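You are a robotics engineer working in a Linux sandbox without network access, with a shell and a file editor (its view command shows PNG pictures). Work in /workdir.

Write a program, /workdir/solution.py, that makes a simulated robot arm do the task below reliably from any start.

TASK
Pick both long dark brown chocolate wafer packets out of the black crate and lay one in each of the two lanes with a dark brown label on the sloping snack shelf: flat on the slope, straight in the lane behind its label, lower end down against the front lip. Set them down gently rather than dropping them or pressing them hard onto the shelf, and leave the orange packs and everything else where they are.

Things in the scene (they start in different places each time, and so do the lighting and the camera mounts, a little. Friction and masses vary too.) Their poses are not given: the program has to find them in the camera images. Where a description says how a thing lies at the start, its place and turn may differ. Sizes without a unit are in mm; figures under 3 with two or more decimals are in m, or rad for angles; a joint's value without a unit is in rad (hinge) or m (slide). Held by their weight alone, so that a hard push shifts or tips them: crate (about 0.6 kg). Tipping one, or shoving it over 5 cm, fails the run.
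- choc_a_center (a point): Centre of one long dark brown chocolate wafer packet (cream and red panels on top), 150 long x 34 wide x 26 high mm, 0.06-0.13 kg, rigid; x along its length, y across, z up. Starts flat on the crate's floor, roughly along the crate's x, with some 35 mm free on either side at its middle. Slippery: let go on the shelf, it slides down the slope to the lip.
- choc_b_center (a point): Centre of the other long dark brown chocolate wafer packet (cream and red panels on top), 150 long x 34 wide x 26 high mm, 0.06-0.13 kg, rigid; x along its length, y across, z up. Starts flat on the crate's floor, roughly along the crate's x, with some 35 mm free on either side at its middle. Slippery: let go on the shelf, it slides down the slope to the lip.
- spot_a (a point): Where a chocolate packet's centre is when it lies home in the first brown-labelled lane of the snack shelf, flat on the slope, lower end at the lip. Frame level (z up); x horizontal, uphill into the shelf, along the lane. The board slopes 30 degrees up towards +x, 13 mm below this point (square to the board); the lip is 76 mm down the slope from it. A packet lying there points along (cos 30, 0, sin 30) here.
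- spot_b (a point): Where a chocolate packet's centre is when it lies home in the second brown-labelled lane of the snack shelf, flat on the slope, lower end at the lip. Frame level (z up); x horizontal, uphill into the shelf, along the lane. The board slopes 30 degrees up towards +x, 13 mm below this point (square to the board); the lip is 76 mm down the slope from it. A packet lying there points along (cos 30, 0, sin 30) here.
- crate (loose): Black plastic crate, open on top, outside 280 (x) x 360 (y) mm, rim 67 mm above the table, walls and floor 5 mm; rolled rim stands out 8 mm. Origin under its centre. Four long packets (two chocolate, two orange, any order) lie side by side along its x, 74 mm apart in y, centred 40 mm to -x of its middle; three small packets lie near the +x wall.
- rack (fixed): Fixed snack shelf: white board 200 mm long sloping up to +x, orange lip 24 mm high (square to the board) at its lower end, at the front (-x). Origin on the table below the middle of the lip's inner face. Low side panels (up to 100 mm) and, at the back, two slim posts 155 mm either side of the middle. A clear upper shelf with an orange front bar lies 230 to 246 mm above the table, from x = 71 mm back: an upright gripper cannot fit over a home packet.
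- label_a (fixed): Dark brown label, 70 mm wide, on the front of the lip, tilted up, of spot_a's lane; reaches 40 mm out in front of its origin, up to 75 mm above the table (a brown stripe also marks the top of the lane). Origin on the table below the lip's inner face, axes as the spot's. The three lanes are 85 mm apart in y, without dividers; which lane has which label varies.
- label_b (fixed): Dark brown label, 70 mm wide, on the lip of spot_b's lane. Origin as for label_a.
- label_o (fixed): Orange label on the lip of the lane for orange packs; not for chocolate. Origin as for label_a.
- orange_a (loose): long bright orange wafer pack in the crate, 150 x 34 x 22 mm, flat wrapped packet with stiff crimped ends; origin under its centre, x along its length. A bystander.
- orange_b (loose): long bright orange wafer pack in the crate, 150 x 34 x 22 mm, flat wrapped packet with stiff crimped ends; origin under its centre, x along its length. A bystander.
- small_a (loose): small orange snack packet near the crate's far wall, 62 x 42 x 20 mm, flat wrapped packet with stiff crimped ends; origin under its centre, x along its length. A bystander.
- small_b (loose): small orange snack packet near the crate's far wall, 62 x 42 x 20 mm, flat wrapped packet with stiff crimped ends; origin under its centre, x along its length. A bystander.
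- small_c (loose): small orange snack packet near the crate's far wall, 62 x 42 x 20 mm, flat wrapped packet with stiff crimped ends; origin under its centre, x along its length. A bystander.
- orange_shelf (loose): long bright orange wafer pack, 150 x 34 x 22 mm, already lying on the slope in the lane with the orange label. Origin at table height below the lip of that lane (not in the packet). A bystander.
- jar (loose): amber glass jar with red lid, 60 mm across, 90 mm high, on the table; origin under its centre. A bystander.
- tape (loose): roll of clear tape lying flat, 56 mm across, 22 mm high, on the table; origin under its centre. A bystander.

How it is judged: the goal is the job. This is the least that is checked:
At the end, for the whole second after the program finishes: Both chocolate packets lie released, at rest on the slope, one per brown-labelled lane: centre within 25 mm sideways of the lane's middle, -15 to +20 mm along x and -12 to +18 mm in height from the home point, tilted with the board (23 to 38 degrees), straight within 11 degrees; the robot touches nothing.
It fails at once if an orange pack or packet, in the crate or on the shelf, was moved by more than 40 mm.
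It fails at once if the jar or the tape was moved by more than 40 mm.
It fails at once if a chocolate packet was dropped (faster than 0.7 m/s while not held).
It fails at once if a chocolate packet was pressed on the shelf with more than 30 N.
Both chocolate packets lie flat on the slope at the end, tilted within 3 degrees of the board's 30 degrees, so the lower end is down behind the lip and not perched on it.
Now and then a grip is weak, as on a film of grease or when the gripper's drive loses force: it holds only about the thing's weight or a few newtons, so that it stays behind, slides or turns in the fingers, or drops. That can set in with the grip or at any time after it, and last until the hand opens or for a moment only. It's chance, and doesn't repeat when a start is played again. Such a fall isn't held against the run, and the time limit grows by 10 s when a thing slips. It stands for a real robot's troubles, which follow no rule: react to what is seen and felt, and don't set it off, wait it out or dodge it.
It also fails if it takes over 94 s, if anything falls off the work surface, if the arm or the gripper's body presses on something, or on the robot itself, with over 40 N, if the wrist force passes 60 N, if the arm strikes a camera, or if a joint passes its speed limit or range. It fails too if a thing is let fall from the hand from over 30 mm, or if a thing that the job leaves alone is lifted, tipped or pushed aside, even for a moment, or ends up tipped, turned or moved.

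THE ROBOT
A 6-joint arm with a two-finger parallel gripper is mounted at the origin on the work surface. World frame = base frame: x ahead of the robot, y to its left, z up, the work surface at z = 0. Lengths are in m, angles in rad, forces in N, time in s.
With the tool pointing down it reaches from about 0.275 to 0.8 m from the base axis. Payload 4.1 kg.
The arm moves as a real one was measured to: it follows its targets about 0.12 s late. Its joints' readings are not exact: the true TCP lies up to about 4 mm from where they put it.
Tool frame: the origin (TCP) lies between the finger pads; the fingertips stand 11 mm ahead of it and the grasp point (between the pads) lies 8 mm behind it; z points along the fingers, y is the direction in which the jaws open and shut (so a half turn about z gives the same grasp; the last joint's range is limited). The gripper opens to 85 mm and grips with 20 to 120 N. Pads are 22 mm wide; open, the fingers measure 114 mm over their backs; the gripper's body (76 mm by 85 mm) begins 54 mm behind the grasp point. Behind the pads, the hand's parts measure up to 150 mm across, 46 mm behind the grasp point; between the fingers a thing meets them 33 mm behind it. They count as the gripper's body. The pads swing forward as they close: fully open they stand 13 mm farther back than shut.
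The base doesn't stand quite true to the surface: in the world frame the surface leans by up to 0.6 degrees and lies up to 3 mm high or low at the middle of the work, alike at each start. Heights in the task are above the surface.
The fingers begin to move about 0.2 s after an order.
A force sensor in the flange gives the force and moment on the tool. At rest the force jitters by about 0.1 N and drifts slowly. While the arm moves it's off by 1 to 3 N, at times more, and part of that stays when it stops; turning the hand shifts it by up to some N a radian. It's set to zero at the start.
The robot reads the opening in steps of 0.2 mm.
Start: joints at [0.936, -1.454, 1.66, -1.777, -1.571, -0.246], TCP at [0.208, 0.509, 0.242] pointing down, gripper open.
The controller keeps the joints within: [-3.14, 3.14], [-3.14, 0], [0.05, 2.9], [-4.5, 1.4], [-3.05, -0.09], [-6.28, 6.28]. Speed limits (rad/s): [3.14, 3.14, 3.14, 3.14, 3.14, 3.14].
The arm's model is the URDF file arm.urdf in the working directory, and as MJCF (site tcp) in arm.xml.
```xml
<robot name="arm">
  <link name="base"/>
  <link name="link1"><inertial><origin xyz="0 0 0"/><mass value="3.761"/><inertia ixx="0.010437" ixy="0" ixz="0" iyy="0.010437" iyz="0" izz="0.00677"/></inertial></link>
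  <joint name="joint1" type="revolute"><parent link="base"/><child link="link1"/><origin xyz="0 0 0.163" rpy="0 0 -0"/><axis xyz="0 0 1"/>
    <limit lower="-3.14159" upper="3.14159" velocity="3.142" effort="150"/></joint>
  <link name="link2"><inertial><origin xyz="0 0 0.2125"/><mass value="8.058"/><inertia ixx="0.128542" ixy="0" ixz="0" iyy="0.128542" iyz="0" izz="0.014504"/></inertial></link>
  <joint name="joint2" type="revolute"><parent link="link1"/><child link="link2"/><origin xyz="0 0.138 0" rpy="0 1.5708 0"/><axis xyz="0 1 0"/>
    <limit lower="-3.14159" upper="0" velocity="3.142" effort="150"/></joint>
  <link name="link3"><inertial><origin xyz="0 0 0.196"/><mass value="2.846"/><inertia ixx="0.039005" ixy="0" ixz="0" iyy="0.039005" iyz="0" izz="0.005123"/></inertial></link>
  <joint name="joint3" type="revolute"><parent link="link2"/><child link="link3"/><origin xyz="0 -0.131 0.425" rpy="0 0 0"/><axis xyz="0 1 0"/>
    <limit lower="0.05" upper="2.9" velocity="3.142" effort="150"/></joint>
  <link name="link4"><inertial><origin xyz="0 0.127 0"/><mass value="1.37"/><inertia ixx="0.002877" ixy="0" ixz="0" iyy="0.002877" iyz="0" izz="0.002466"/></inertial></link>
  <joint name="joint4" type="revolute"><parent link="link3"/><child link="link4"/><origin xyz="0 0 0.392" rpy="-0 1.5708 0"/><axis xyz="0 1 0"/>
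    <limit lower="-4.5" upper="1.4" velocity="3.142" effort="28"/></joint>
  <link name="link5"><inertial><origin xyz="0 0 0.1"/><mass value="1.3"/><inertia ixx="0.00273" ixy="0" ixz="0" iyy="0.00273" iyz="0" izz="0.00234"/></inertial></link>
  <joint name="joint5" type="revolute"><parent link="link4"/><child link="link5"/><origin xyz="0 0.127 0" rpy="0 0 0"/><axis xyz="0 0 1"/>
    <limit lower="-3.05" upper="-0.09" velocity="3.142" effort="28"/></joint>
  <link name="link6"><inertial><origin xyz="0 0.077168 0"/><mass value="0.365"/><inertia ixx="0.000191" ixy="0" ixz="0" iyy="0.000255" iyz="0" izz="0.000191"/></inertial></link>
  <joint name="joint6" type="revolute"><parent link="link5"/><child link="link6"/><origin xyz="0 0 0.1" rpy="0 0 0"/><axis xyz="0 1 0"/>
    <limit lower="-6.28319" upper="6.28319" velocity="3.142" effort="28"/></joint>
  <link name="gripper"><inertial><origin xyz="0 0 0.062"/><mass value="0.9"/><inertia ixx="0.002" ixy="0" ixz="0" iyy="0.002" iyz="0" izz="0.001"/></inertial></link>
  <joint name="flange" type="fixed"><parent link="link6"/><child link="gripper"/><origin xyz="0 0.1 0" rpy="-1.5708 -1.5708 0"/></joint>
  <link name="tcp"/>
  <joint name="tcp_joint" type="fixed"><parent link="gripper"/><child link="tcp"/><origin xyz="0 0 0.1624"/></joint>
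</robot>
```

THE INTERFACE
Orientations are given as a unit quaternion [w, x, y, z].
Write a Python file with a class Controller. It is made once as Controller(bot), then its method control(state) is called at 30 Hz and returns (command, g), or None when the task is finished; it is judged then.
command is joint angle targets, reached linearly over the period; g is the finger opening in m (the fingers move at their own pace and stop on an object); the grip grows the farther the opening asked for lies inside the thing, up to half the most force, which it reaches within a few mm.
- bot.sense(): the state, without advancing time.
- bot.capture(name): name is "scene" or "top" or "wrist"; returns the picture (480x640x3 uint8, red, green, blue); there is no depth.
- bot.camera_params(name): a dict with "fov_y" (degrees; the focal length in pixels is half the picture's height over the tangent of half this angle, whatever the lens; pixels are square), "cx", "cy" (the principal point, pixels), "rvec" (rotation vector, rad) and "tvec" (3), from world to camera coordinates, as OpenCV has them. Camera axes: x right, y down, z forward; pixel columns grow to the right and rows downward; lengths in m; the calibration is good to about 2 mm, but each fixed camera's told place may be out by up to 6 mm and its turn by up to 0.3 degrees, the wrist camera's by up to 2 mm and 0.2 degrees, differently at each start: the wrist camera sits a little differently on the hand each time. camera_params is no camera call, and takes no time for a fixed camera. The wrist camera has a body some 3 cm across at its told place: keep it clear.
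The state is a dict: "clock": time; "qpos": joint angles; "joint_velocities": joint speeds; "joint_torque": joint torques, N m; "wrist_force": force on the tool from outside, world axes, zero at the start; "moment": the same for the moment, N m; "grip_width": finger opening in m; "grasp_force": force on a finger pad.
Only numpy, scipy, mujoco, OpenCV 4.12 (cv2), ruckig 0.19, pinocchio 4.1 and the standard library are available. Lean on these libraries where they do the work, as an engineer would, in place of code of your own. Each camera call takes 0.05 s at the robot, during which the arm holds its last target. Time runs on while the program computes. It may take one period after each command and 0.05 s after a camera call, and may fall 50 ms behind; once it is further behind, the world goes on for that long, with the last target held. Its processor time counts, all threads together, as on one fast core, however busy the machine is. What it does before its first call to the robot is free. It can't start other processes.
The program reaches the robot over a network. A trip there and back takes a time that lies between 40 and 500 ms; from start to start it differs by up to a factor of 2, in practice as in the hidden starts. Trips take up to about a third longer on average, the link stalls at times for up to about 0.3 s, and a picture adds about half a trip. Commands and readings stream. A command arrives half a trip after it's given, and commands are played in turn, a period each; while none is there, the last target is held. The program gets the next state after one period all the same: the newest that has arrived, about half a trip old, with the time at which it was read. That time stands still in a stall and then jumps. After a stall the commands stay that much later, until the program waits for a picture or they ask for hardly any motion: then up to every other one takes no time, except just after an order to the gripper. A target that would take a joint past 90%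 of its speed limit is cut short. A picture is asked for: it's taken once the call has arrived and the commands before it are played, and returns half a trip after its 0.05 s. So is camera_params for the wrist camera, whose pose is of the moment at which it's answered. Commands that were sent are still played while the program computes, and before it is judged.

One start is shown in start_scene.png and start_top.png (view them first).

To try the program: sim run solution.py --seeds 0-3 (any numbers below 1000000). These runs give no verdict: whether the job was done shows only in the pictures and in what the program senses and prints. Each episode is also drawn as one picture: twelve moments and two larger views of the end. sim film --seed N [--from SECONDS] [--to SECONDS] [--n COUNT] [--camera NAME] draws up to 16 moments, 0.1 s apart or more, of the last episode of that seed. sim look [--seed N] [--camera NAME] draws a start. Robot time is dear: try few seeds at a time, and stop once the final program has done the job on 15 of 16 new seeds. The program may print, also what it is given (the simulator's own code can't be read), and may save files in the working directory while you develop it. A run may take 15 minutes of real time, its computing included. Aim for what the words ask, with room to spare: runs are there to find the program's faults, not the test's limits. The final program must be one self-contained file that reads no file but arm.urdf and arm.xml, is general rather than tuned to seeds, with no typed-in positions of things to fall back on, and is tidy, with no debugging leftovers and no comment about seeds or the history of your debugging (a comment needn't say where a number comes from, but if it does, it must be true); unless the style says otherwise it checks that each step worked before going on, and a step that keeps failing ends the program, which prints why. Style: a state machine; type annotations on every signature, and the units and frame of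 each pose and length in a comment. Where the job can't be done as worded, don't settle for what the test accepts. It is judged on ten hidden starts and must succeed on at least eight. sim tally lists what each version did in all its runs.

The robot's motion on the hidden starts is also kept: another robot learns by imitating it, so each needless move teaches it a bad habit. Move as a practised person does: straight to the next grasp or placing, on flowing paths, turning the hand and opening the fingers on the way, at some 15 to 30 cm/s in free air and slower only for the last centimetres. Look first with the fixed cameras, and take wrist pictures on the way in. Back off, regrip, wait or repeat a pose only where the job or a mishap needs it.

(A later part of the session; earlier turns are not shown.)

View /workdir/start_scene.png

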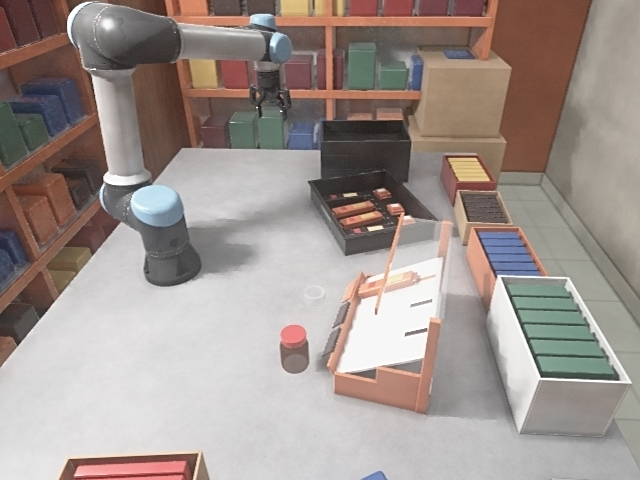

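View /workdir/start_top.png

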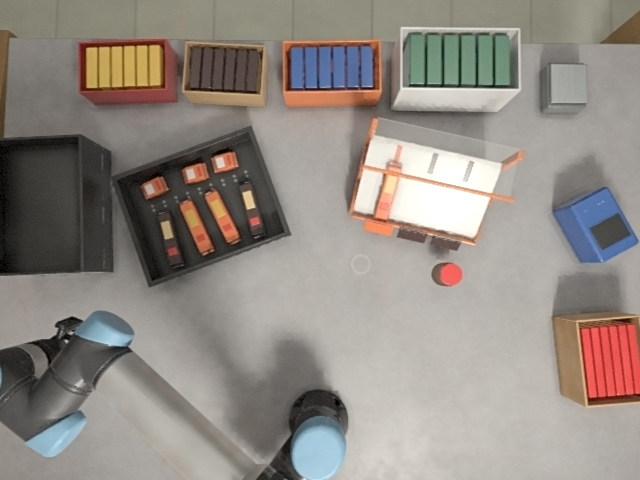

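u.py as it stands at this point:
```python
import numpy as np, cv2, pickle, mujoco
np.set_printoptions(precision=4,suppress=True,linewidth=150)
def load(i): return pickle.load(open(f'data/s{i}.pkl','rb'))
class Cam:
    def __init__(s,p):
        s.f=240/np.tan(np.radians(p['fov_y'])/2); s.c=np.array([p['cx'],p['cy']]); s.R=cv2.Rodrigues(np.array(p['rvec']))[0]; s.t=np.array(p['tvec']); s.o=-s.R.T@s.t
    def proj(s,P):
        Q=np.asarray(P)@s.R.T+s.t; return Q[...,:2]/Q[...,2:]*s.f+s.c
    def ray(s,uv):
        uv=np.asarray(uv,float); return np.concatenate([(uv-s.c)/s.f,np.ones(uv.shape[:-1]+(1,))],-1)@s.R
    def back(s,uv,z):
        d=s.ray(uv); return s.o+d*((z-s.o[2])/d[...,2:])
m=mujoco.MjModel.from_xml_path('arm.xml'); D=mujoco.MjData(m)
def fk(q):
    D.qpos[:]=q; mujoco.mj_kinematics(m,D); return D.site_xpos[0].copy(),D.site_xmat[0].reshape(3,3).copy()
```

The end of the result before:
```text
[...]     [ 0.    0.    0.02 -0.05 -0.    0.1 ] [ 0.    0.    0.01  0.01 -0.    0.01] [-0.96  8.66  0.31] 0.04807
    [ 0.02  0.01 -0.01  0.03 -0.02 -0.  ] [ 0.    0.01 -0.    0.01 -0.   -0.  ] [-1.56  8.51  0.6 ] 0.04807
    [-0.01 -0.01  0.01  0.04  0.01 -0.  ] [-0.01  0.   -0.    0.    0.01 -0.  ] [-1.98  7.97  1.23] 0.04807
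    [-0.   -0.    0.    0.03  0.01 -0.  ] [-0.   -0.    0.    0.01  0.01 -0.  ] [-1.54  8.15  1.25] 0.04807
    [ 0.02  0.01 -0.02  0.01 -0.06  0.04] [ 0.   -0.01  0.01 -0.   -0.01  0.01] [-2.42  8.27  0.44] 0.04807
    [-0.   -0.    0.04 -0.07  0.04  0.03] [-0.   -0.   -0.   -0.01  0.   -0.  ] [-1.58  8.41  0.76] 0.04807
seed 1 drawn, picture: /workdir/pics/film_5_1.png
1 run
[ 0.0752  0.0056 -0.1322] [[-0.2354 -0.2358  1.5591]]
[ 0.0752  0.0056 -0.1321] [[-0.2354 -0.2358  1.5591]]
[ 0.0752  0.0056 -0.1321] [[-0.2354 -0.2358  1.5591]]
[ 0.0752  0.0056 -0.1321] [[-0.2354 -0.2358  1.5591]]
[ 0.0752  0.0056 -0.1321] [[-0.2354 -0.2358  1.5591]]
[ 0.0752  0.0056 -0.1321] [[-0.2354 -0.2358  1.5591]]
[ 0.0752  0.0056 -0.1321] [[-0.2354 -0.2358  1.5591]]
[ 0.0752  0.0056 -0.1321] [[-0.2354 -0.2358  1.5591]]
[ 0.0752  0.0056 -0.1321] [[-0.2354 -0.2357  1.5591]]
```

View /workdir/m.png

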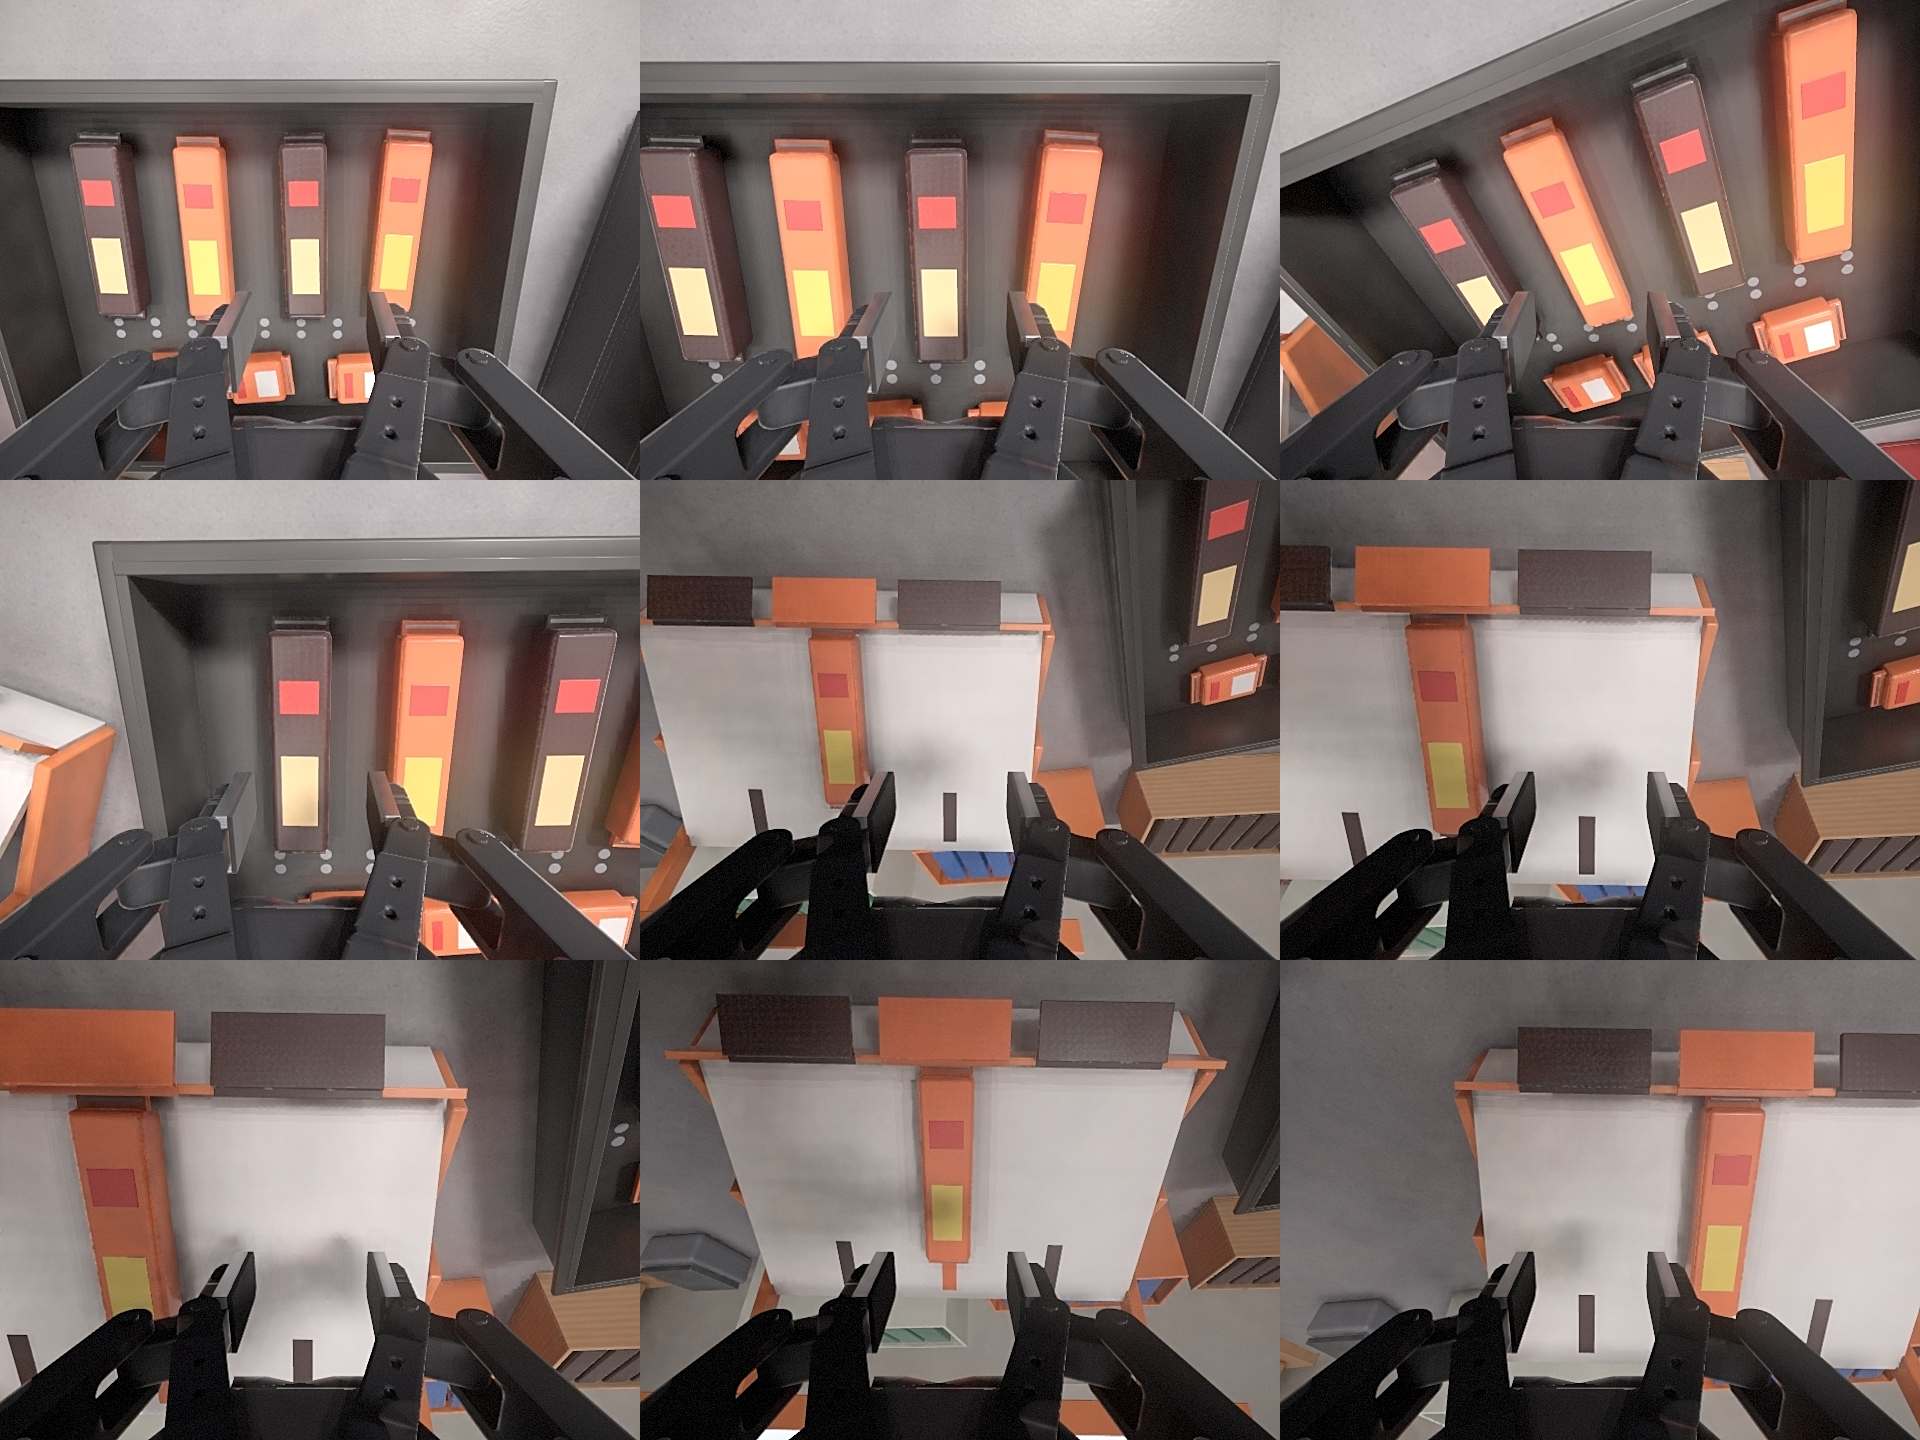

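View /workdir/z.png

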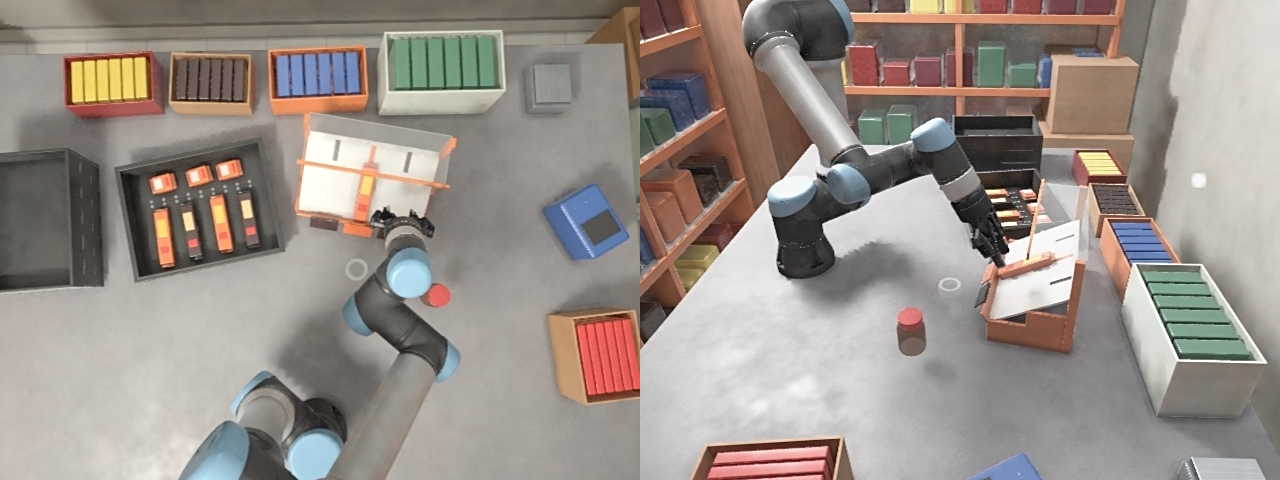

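```bash
cd /workdir; cat > tri.py <<'E'
from u import *
from scipy.optimize import least_squares
o=pickle.load(open('data/cal.pkl','rb'));C=[Cam(a['p']) for a in o]
def tri(obs,ref=True):
    O=[]
    for (x,y) in obs:
        k=int(y//480)*3+int(x//640); p=np.array([[[x%640,y%480]]],'f4')
        if ref: p=cv2.cornerSubPix(o[k]['im'][...,0].copy(),p,(4,4),(1,1),(3,30,.01))
        O.append((k,p.ravel()))
    r=least_squares(lambda P:np.concatenate([C[k].proj(P)-p for k,p in O]),C[O[0][0]].back(O[0][1],.04))
    return r.x,np.abs(r.fun).max()
pk={'r1':[(289,181),(918,197),(1659,141),(558,680)],'r2':[(319,181),(957,197),(1698,130),(600,680)],'r3':[(318,207),(956,228),(1705,162),(593,713)],'r4':[(289,207),(919,228),(1668,173),(553,713)],
'c1':[(290,239),(921,269),(1679,213),(545,755)],'c2':[(319,239),(957,269),(1717,202),(586,755)],'c3':[(319,295),(957,337),(1731,264),(570,826)],'c4':[(292,295),(923,337),(1699,273),(534,826)],
'b1':[(280,146),(906,151),(1633,88),(550,630)],'b3':[(325,317),(966,361),(1744,286),(575,850)],'e1':[(284,133),(911,137),(1637,76),(551,616)]}
P={k:tri(v,k[0] in 'rc') for k,v in pk.items()}
c=np.mean([P[k][0] for k in P if k[0]=='c'],0);r=np.mean([P[k][0] for k in P if k[0]=='r'],0);x=c-r;x[2]=0;x/=np.linalg.norm(x);R=np.c_[x,np.cross([0,0,1],x),[0,0,1]]
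m_=(P['b1'][0]+P['b3'][0])/2;m_[2]=0;print(m_)
for k in P: print(k,(P[k][0]-m_)@R*1e3,P[k][1])
rk={'o_f-':[(772,577),(1355,546),(878,996),(1680,1030)],'o_f+':[(876,579),(1490,548),(174,1011),(1012,999),(1815,1032)],'o_b-':[(774,621),(1358,604),(881,1059),(1681,1086)],'o_b+':[(876,623),(1490,606),(175,1086),(1009,1061),(1812,1088)],
'a_f-':[(898,579),(1518,549),(211,1012),(1040,1000)],'a_f+':[(1001,582),(1652,551),(386,1015),(1175,1003)],'b_f-':[(647,575),(716,993),(1518,1027)],'b_f+':[(752,577),(851,996),(1652,1029)],
's+b-':[(943,793),(1579,816),(293,1340)],'s+b+':[(957,793),(1595,817),(313,1340)],'s+t-':[(944,841),(1580,874)],'s+t+':[(956,841),(1594,874)],'s-b-':[(748,789),(1341,812),(836,1241),(1578,1295)],
'lip+':[(1053,630),(1715,615),(467,1099),(1225,1070)],'bd+':[(1041,633),(1703,620),(447,1104),(1196,1072)],'lip-':[(667,1059),(1456,1090)],'bd-':[(703,1063),(1473,1094)]}
P={k:tri(v,k[:2] not in('li','bd')) for k,v in rk.items()}
y=P['a_f+'][0]-P['b_f-'][0];y[2]=0;y/=np.linalg.norm(y);x=np.cross(y,[0,0,1]);m_=(P['bd+'][0]+P['bd-'][0])/2;m_[2]=0;R=np.c_[x,y,[0,0,1]];print(m_,np.degrees(np.arctan2(x[1],x[0])))
B=cv2.Rodrigues(np.array([0,-np.pi/6,0]))[0]
for k in P: a=(P[k][0]-m_)@R*1e3; print(k,a.round(1),((a-[0,0,45])@B).round(1),round(P[k][1],2))
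cv2.imwrite('z.png',np.vstack([cv2.resize(o[6]['im'][30:190,0:480,::-1],None,fx=4,fy=4),cv2.resize(o[7]['im'][20:130,0:480,::-1],None,fx=4,fy=4),cv2.resize(o[2]['im'][50:250,60:540,::-1],None,fx=4,fy=4)]))
E
python tri.py
```

View /workdir/z.png

```text
[0.5023 0.3101 0.    ]
r1 [-39.8808 -10.5622  33.9659] 1.4915998001133062
r2 [-40.0623  10.6372  34.0382] 1.4979856501908841
r3 [-22.4549  10.6219  35.4036] 1.447624643466952
r4 [-22.0941 -10.5155  34.2413] 1.716082256151509
c1 [  3.23   -10.666   34.2933] 1.4788956598796403
c2 [ 3.1757 10.7833 34.5553] 1.9665460533785222
c3 [48.1509 10.9509 34.7258] 1.247616151629245
c4 [ 48.0507 -10.8868  34.9082] 1.7087913001501533
b1 [-65.9511 -15.27    25.4459] 7.158306165676066
b3 [65.9511 15.27   36.7137] 1.8797007337413447
e1 [-72.4454 -12.4377  20.7247] 3.283588679922701
[ 0.5228 -0.1165  0.    ] -10.959544409765506
o_f- [-42.1 -33.9  51.2] [-33.4 -33.9  26.4] 2.57
o_f+ [-42.1  36.1  52.5] [-32.7  36.1  27.6] 3.04
o_b- [-20.4 -34.2  72.1] [ -4.1 -34.2  33.7] 2.03
o_b+ [-21.6  35.9  73.3] [-4.5 35.9 35.3] 2.16
a_f- [-42.8  51.5  53.7] [-32.7  51.5  29. ] 0.87
a_f+ [-42.4 120.7  54.9] [-31.8 120.7  29.7] 1.0
b_f- [ -42.4 -119.4   49.4] [ -34.5 -119.4   25. ] 1.65
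b_f+ [-41.2 -48.7  49.9] [-33.2 -48.7  24.9] 1.59
s+b- [118.6  77.7 120.1] [140.2  77.7   5.7] 0.25
s+b+ [118.9  89.8 120.3] [140.6  89.8   5.8] 0.32
s+t- [160.1  77.1 146.4] [189.3  77.1   7.8] 0.11
s+t+ [159.1  89.3 146.9] [188.7  89.3   8.6] 0.01
s-b- [115.8 -92.  119.5] [137.5 -92.    6.6] 1.69
lip+ [-16.3 155.8  74.2] [  0.5 155.8  33.5] 2.29
bd+ [ -2.  154.4  56.9] [  4.3 154.4  11.3] 4.17
lip- [ -16.3 -154.1   69. ] [  -2.1 -154.1   28.9] 1.14
bd- [   2.  -154.4   46.7] [   2.6 -154.4    0.5] 2.34
```

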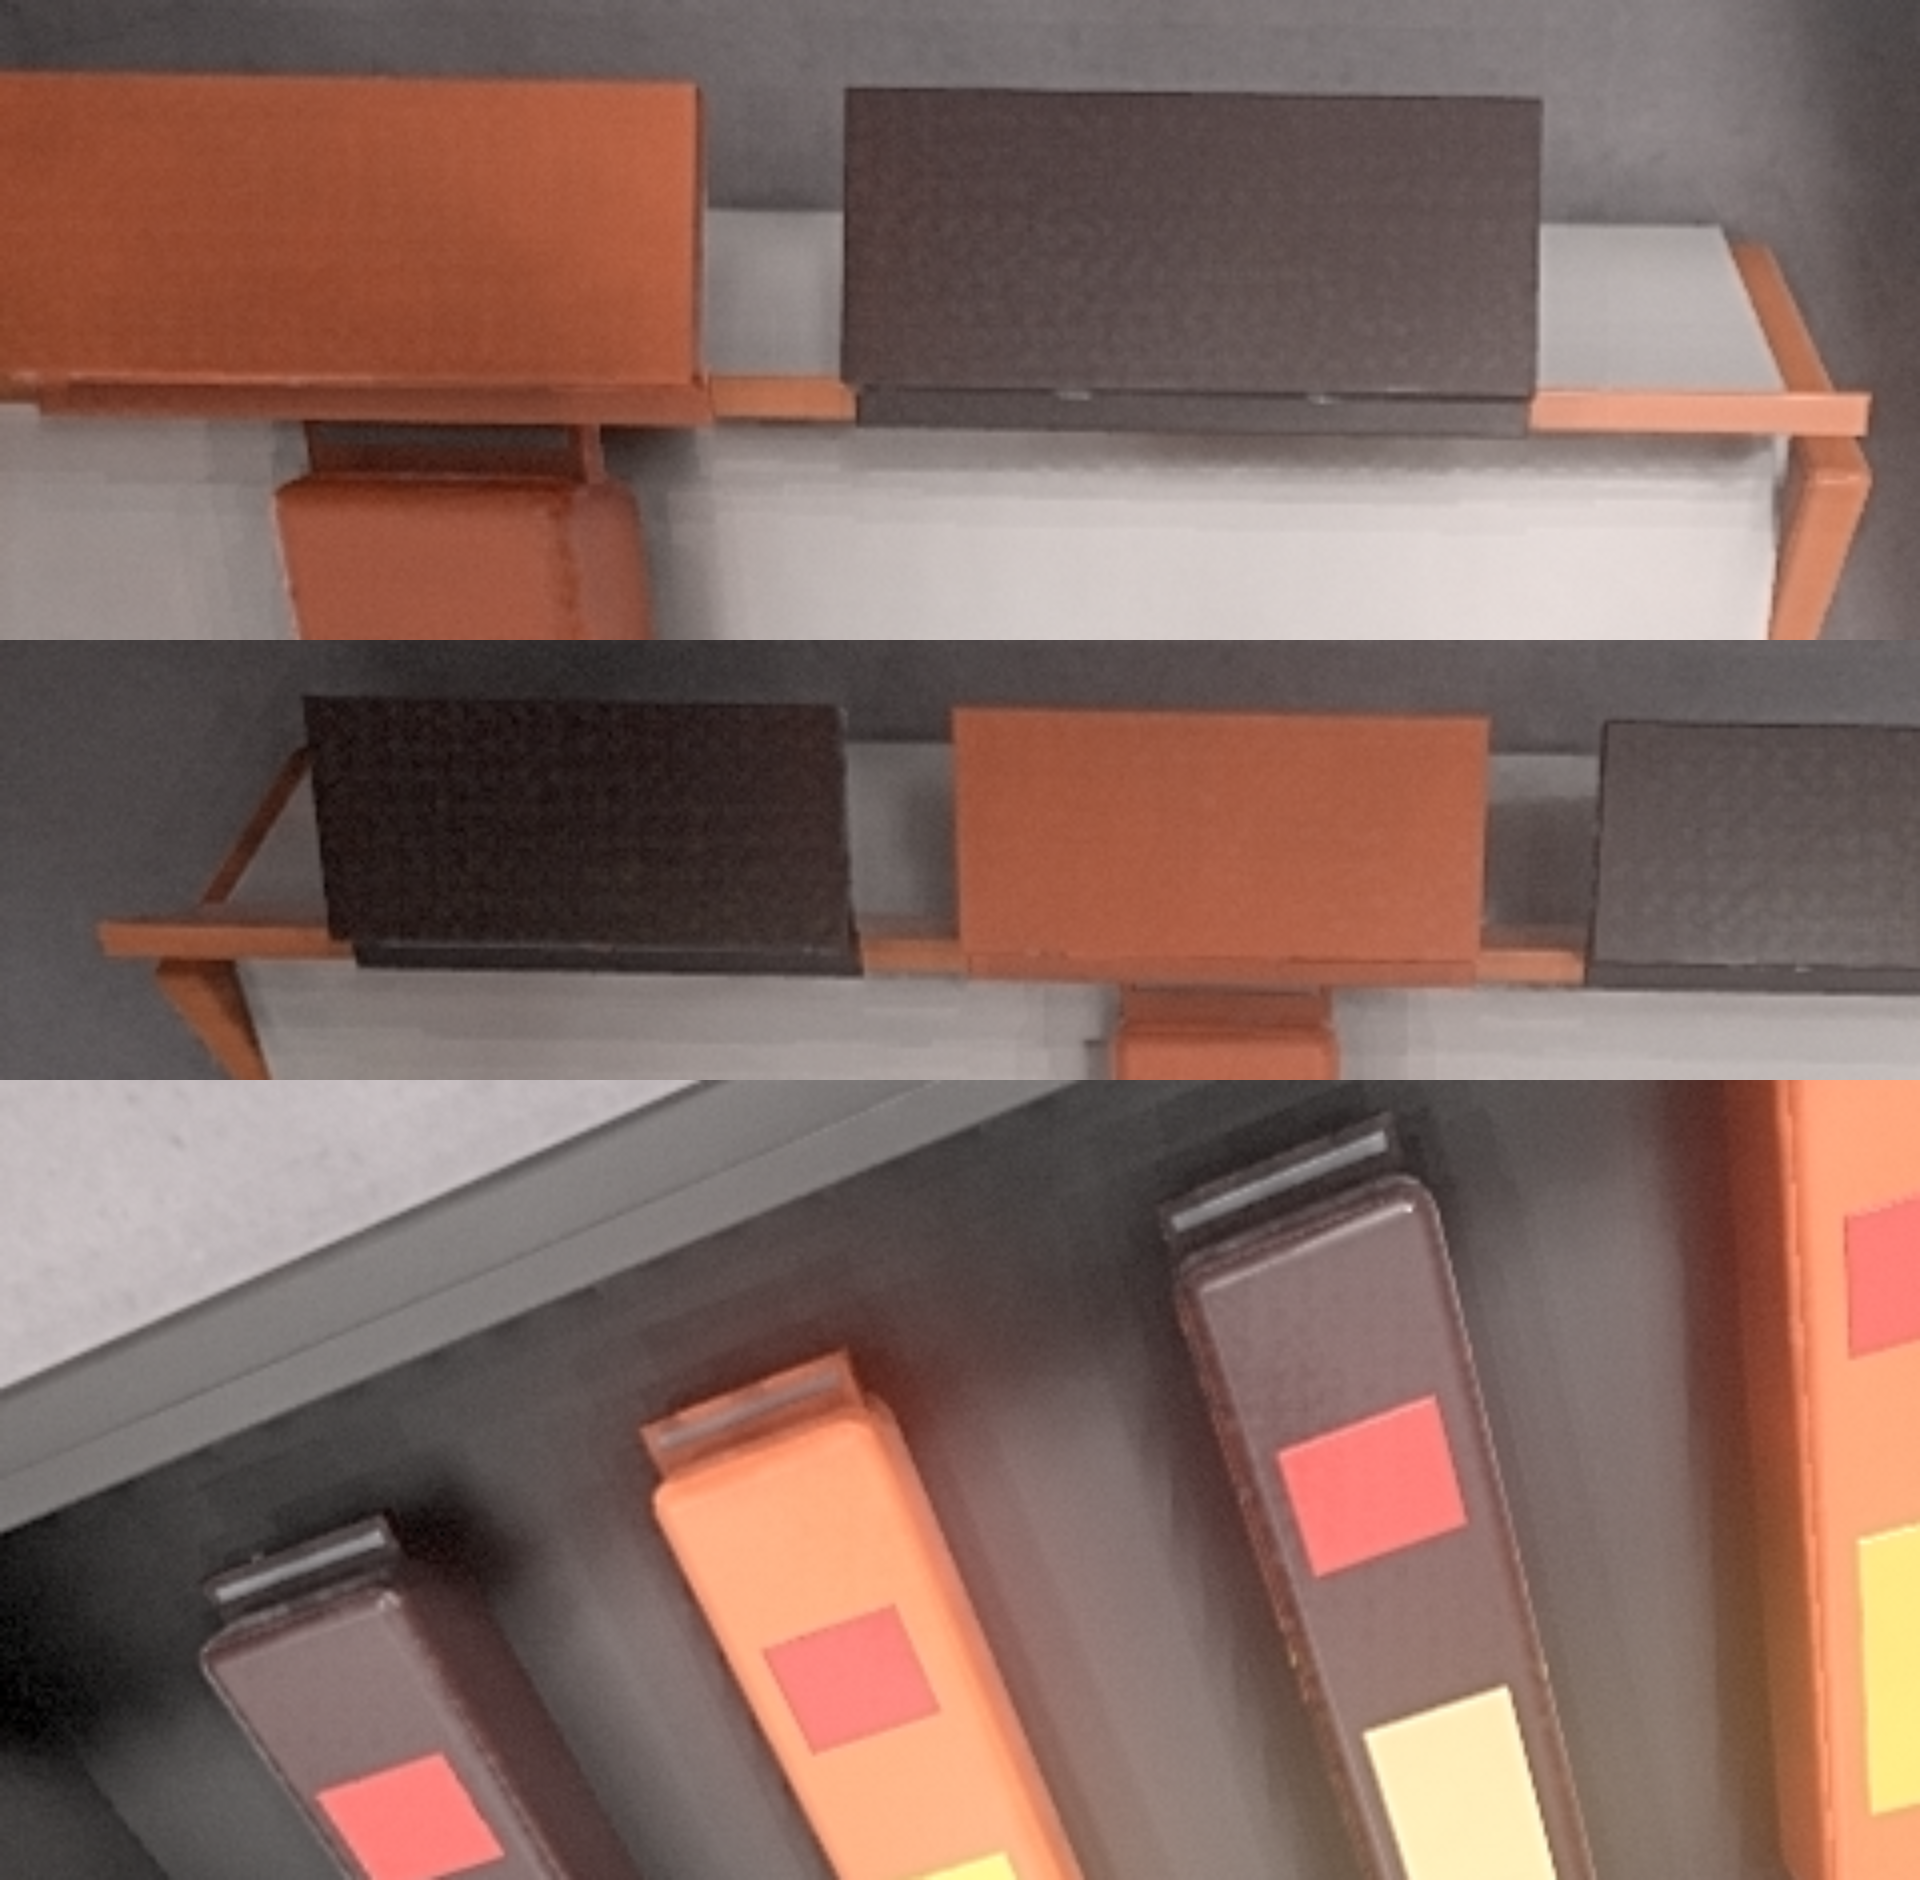

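```bash
cd /workdir; cat > ba.py <<'E'
from u import *
from scipy.optimize import least_squares
from scipy.ndimage import map_coordinates
from scipy.spatial.transform import Rotation as Ro
o=pickle.load(open('data/cal.pkl','rb'));C=[Cam(a['p']) for a in o]
IM=[cv2.GaussianBlur(a['im'].astype('f4'),(0,0),.8) for a in o]
def rv(v): return cv2.Rodrigues(np.array(v,float))[0]
V=dict(hx=0,hy=0,hz=0,ha=0,hb=0,hc=0,k1=0,df=0,
 ax=502.3,ay=310.1,az=34.5,aa=0,ab=0,ac=183,bx=530,by=162,bz=33,bc=175,
 rx=522,ry=-115.5,rz=50,ra=15,rb=0,rc=-191,
 r0=-40,r1=-22,c0=3,c1=48,pw=10.9,fu=-33,fn=22,bu=-4,bn=29,cn=25,cu=0.3,bw=150,s0=140,s1=189,sw=6,lw=155)
def rect(x0,x1,y0,y1,z0,z1): 
    p=[(x0,y0,z0),(x0,y1,z0),(x1,y1,z1),(x1,y0,z1)];return [(p[i],p[(i+1)%4]) for i in range(4)]
def world(v):
    pk=rect(v['r0'],v['r1'],-v['pw'],v['pw'],0,0)+rect(v['c0'],v['c1'],-v['pw'],v['pw'],0,0)
    rk=[]
    for y in(-85,0,85):
        r=rect(v['fu'],v['bu'],y-35,y+35,v['fn'],v['bn']); rk+=[r[0],r[1],r[3]]
        if y: rk+=[((v['cu'],y-33,v['cn']),(v['cu'],y+33,v['cn']))]+rect(v['s0'],v['s1'],y-v['sw'],y+v['sw'],.3,.3)
    for s in(-1,1): rk+=[((0,s*123,24),(0,s*137,24)),((-4,s*123,24),(-4,s*140,24)),((30,s*v['bw'],0),(100,s*v['bw'],0)),((100,s*v['bw'],0),(190,s*v['bw'],0)),((200,s*40,0),(200,s*130,0))]
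    Rp=rv([v['aa']/1e3,v['ab']/1e3,0])
    A=np.array(pk)@(Rp@rv([0,0,v['ac']/1e3])).T+[v['ax'],v['ay'],v['az']];B=np.array(pk)@(Rp@rv([0,0,v['bc']/1e3])).T+[v['bx'],v['by'],v['bz']]
    Rk=np.array(rk)@(rv([v['ra']/1e3,v['rb']/1e3,0])@rv([0,0,v['rc']/1e3])@rv([0,-np.pi/6,0])).T+[v['rx'],v['ry'],v['rz']]
    E=np.concatenate([A,B,Rk])/1e3;t=np.linspace(.15,.85,8)[None,:,None]
    return E[:,:1]*(1-t)+E[:,1:]*t
def proj(v,k,P):
    c=C[k];Q=(P@c.R.T+c.t-np.array([v['hx'],v['hy'],v['hz']])/1e3)@rv(np.array([v['ha'],v['hb'],v['hc']])/1e3);x=Q[...,:2]/Q[...,2:]
    return x*(1+v['k1']/1e3*np.minimum((x**2).sum(-1,keepdims=True),2))*(c.f+v['df'])+c.c
hand=cv2.dilate((np.max([a['im'].max(-1) for a in o[4:]],0)<75).astype('u1'),np.ones((15,15)));hand[:280]=0;hand[285:380,205:260]=1;hand[285:380,360:410]=1
def run(V,free,rads):
  V=dict(V)
  for rad in rads:
    W=world(V);obs=[]
    for k in range(9):
        uv=proj(V,k,W);d=uv[:,-1]-uv[:,0];n=np.c_[-d[:,1],d[:,0]];n/=np.linalg.norm(n,axis=1)[:,None];n=np.repeat(n,8,0);uv=uv.reshape(-1,2)
        s=np.arange(-rad-1,rad+1.01,.25);g=cv2.remap(IM[k],(uv[:,None]+n[:,None]*s[:,None]).astype('f4'),None,cv2.INTER_CUBIC)
        G=np.linalg.norm(g[:,4:]-g[:,:-4],axis=-1);j=G.argmax(1);ok=(G.max(1)>12)&(j>0)&(j<G.shape[1]-1)&(uv>8).all(1)&(uv<[632,472]).all(1)
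        ui=np.clip(uv,0,[639,479]).astype(int);ok&=hand[ui[:,1],ui[:,0]]==0
        if k<4: ok[128:]=False
        obs.append((ok,(uv+n*s[2:-2][j][:,None])[ok],n[ok]))
    def f(x):
        v=dict(V);v.update(zip(free,x));W=world(v).reshape(-1,3)
        return np.concatenate([((proj(v,k,W[ok])-p)*n).sum(1) for k,(ok,p,n) in enumerate(obs)])
    r=least_squares(f,[V[k] for k in free],loss='cauchy',f_scale=rad/5,diff_step=None,max_nfev=30);V.update(zip(free,r.x))
  sd=np.sqrt(np.diag(np.linalg.pinv(r.jac.T@r.jac)))*.5
  print(len(r.fun),np.median(abs(r.fun)),r.cost,' '.join(f'{k}={V[k]:.1f}({s:.1f})' for k,s in zip(free,sd)));return V
fixed=['r0','bu']
V1=run(V,[k for k in V if k[0] in 'ab' and k[1] in 'xyzc' or k in('rx','ry','rz','rc','hc','ra')],[8,6,4])
V2=run(V1,[k for k in V if k not in fixed+['k1','df']],[4,3,2,2])
V3=run(V2,[k for k in V if k not in fixed+['df']],[3,2,2])
V4=run(V3,[k for k in V if k not in fixed],[2,2])
E
python ba.py
```

```text
1231 0.4528163193226257 206.66806177124153 hc=-10.3(0.2) ax=501.9(0.1) ay=310.3(0.0) az=34.2(0.1) ac=199.1(1.4) bx=530.2(0.1) by=163.2(0.0) bz=33.6(0.1) bc=169.9(1.2) rx=520.0(0.0) ry=-115.8(0.0) rz=50.1(0.0) ra=3.4(0.6) rc=-195.2(0.4)
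1248 0.22338307128098778 33.21560112330946 hx=0.8(0.3) hy=-1.0(0.2) hz=0.1(0.3) ha=2.9(0.5) hb=1.1(0.4) hc=-11.6(0.2) ax=500.0(0.2) ay=311.2(0.3) az=33.4(0.3) aa=-7.4(4.3) ab=0.8(1.8) ac=200.8(1.2) bx=528.4(0.2) by=164.0(0.3) bz=32.7(0.3) bc=169.5(1.2) rx=517.9(0.3) ry=-114.4(0.3) rz=49.4(0.4) ra=6.8(0.8) rb=1.4(2.6) rc=-190.3(0.5) r1=-21.7(0.1) c0=3.3(0.1) c1=48.8(0.1) pw=10.6(0.0) fu=-31.9(0.1) fn=19.8(0.6) bn=28.6(0.5) cn=23.2(0.8) cu=1.1(0.1) bw=155.1(0.2) s0=140.0(0.1) s1=190.1(0.2) sw=6.0(0.0) lw=-130446.3(0.0)
1315 0.21731041007945812 32.68915383356062 hx=1.0(0.3) hy=-0.9(0.2) hz=-0.3(0.3) ha=3.0(0.5) hb=0.9(0.3) hc=-11.5(0.2) k1=1.9(0.7) ax=499.9(0.2) ay=311.3(0.3) az=33.6(0.3) aa=-5.4(4.1) ab=0.4(1.8) ac=200.6(1.2) bx=528.4(0.2) by=164.1(0.3) bz=32.9(0.3) bc=169.7(1.2) rx=518.0(0.2) ry=-114.2(0.3) rz=49.3(0.3) ra=6.9(0.6) rb=-0.3(1.7) rc=-190.1(0.4) r1=-21.7(0.1) c0=3.4(0.1) c1=48.8(0.1) pw=10.6(0.0) fu=-32.0(0.1) fn=20.2(0.4) bn=29.2(0.4) cn=23.2(0.8) cu=1.1(0.1) bw=155.0(0.1) s0=140.1(0.1) s1=190.1(0.2) sw=6.0(0.1) lw=62616802.7(0.0)
1316 0.22188118203344026 32.20272468332621 hx=0.9(0.3) hy=-0.9(0.2) hz=-0.8(0.4) ha=3.5(0.6) hb=0.8(0.3) hc=-11.6(0.2) k1=2.0(0.7) df=1.2(0.4) ax=499.9(0.2) ay=311.2(0.3) az=33.4(0.3) aa=-6.8(4.0) ab=2.0(1.8) ac=200.1(1.2) bx=528.4(0.2) by=164.0(0.3) bz=32.6(0.3) bc=169.9(1.1) rx=518.0(0.2) ry=-114.3(0.3) rz=49.2(0.3) ra=7.3(0.7) rb=1.4(1.8) rc=-190.0(0.4) r1=-21.7(0.1) c0=3.4(0.1) c1=48.9(0.1) pw=10.6(0.0) fu=-32.0(0.1) fn=20.2(0.4) bn=29.0(0.4) cn=23.4(0.8) cu=1.1(0.1) bw=154.9(0.1) s0=140.2(0.1) s1=190.2(0.2) sw=6.0(0.0) lw=-751401632.8(0.0)
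```

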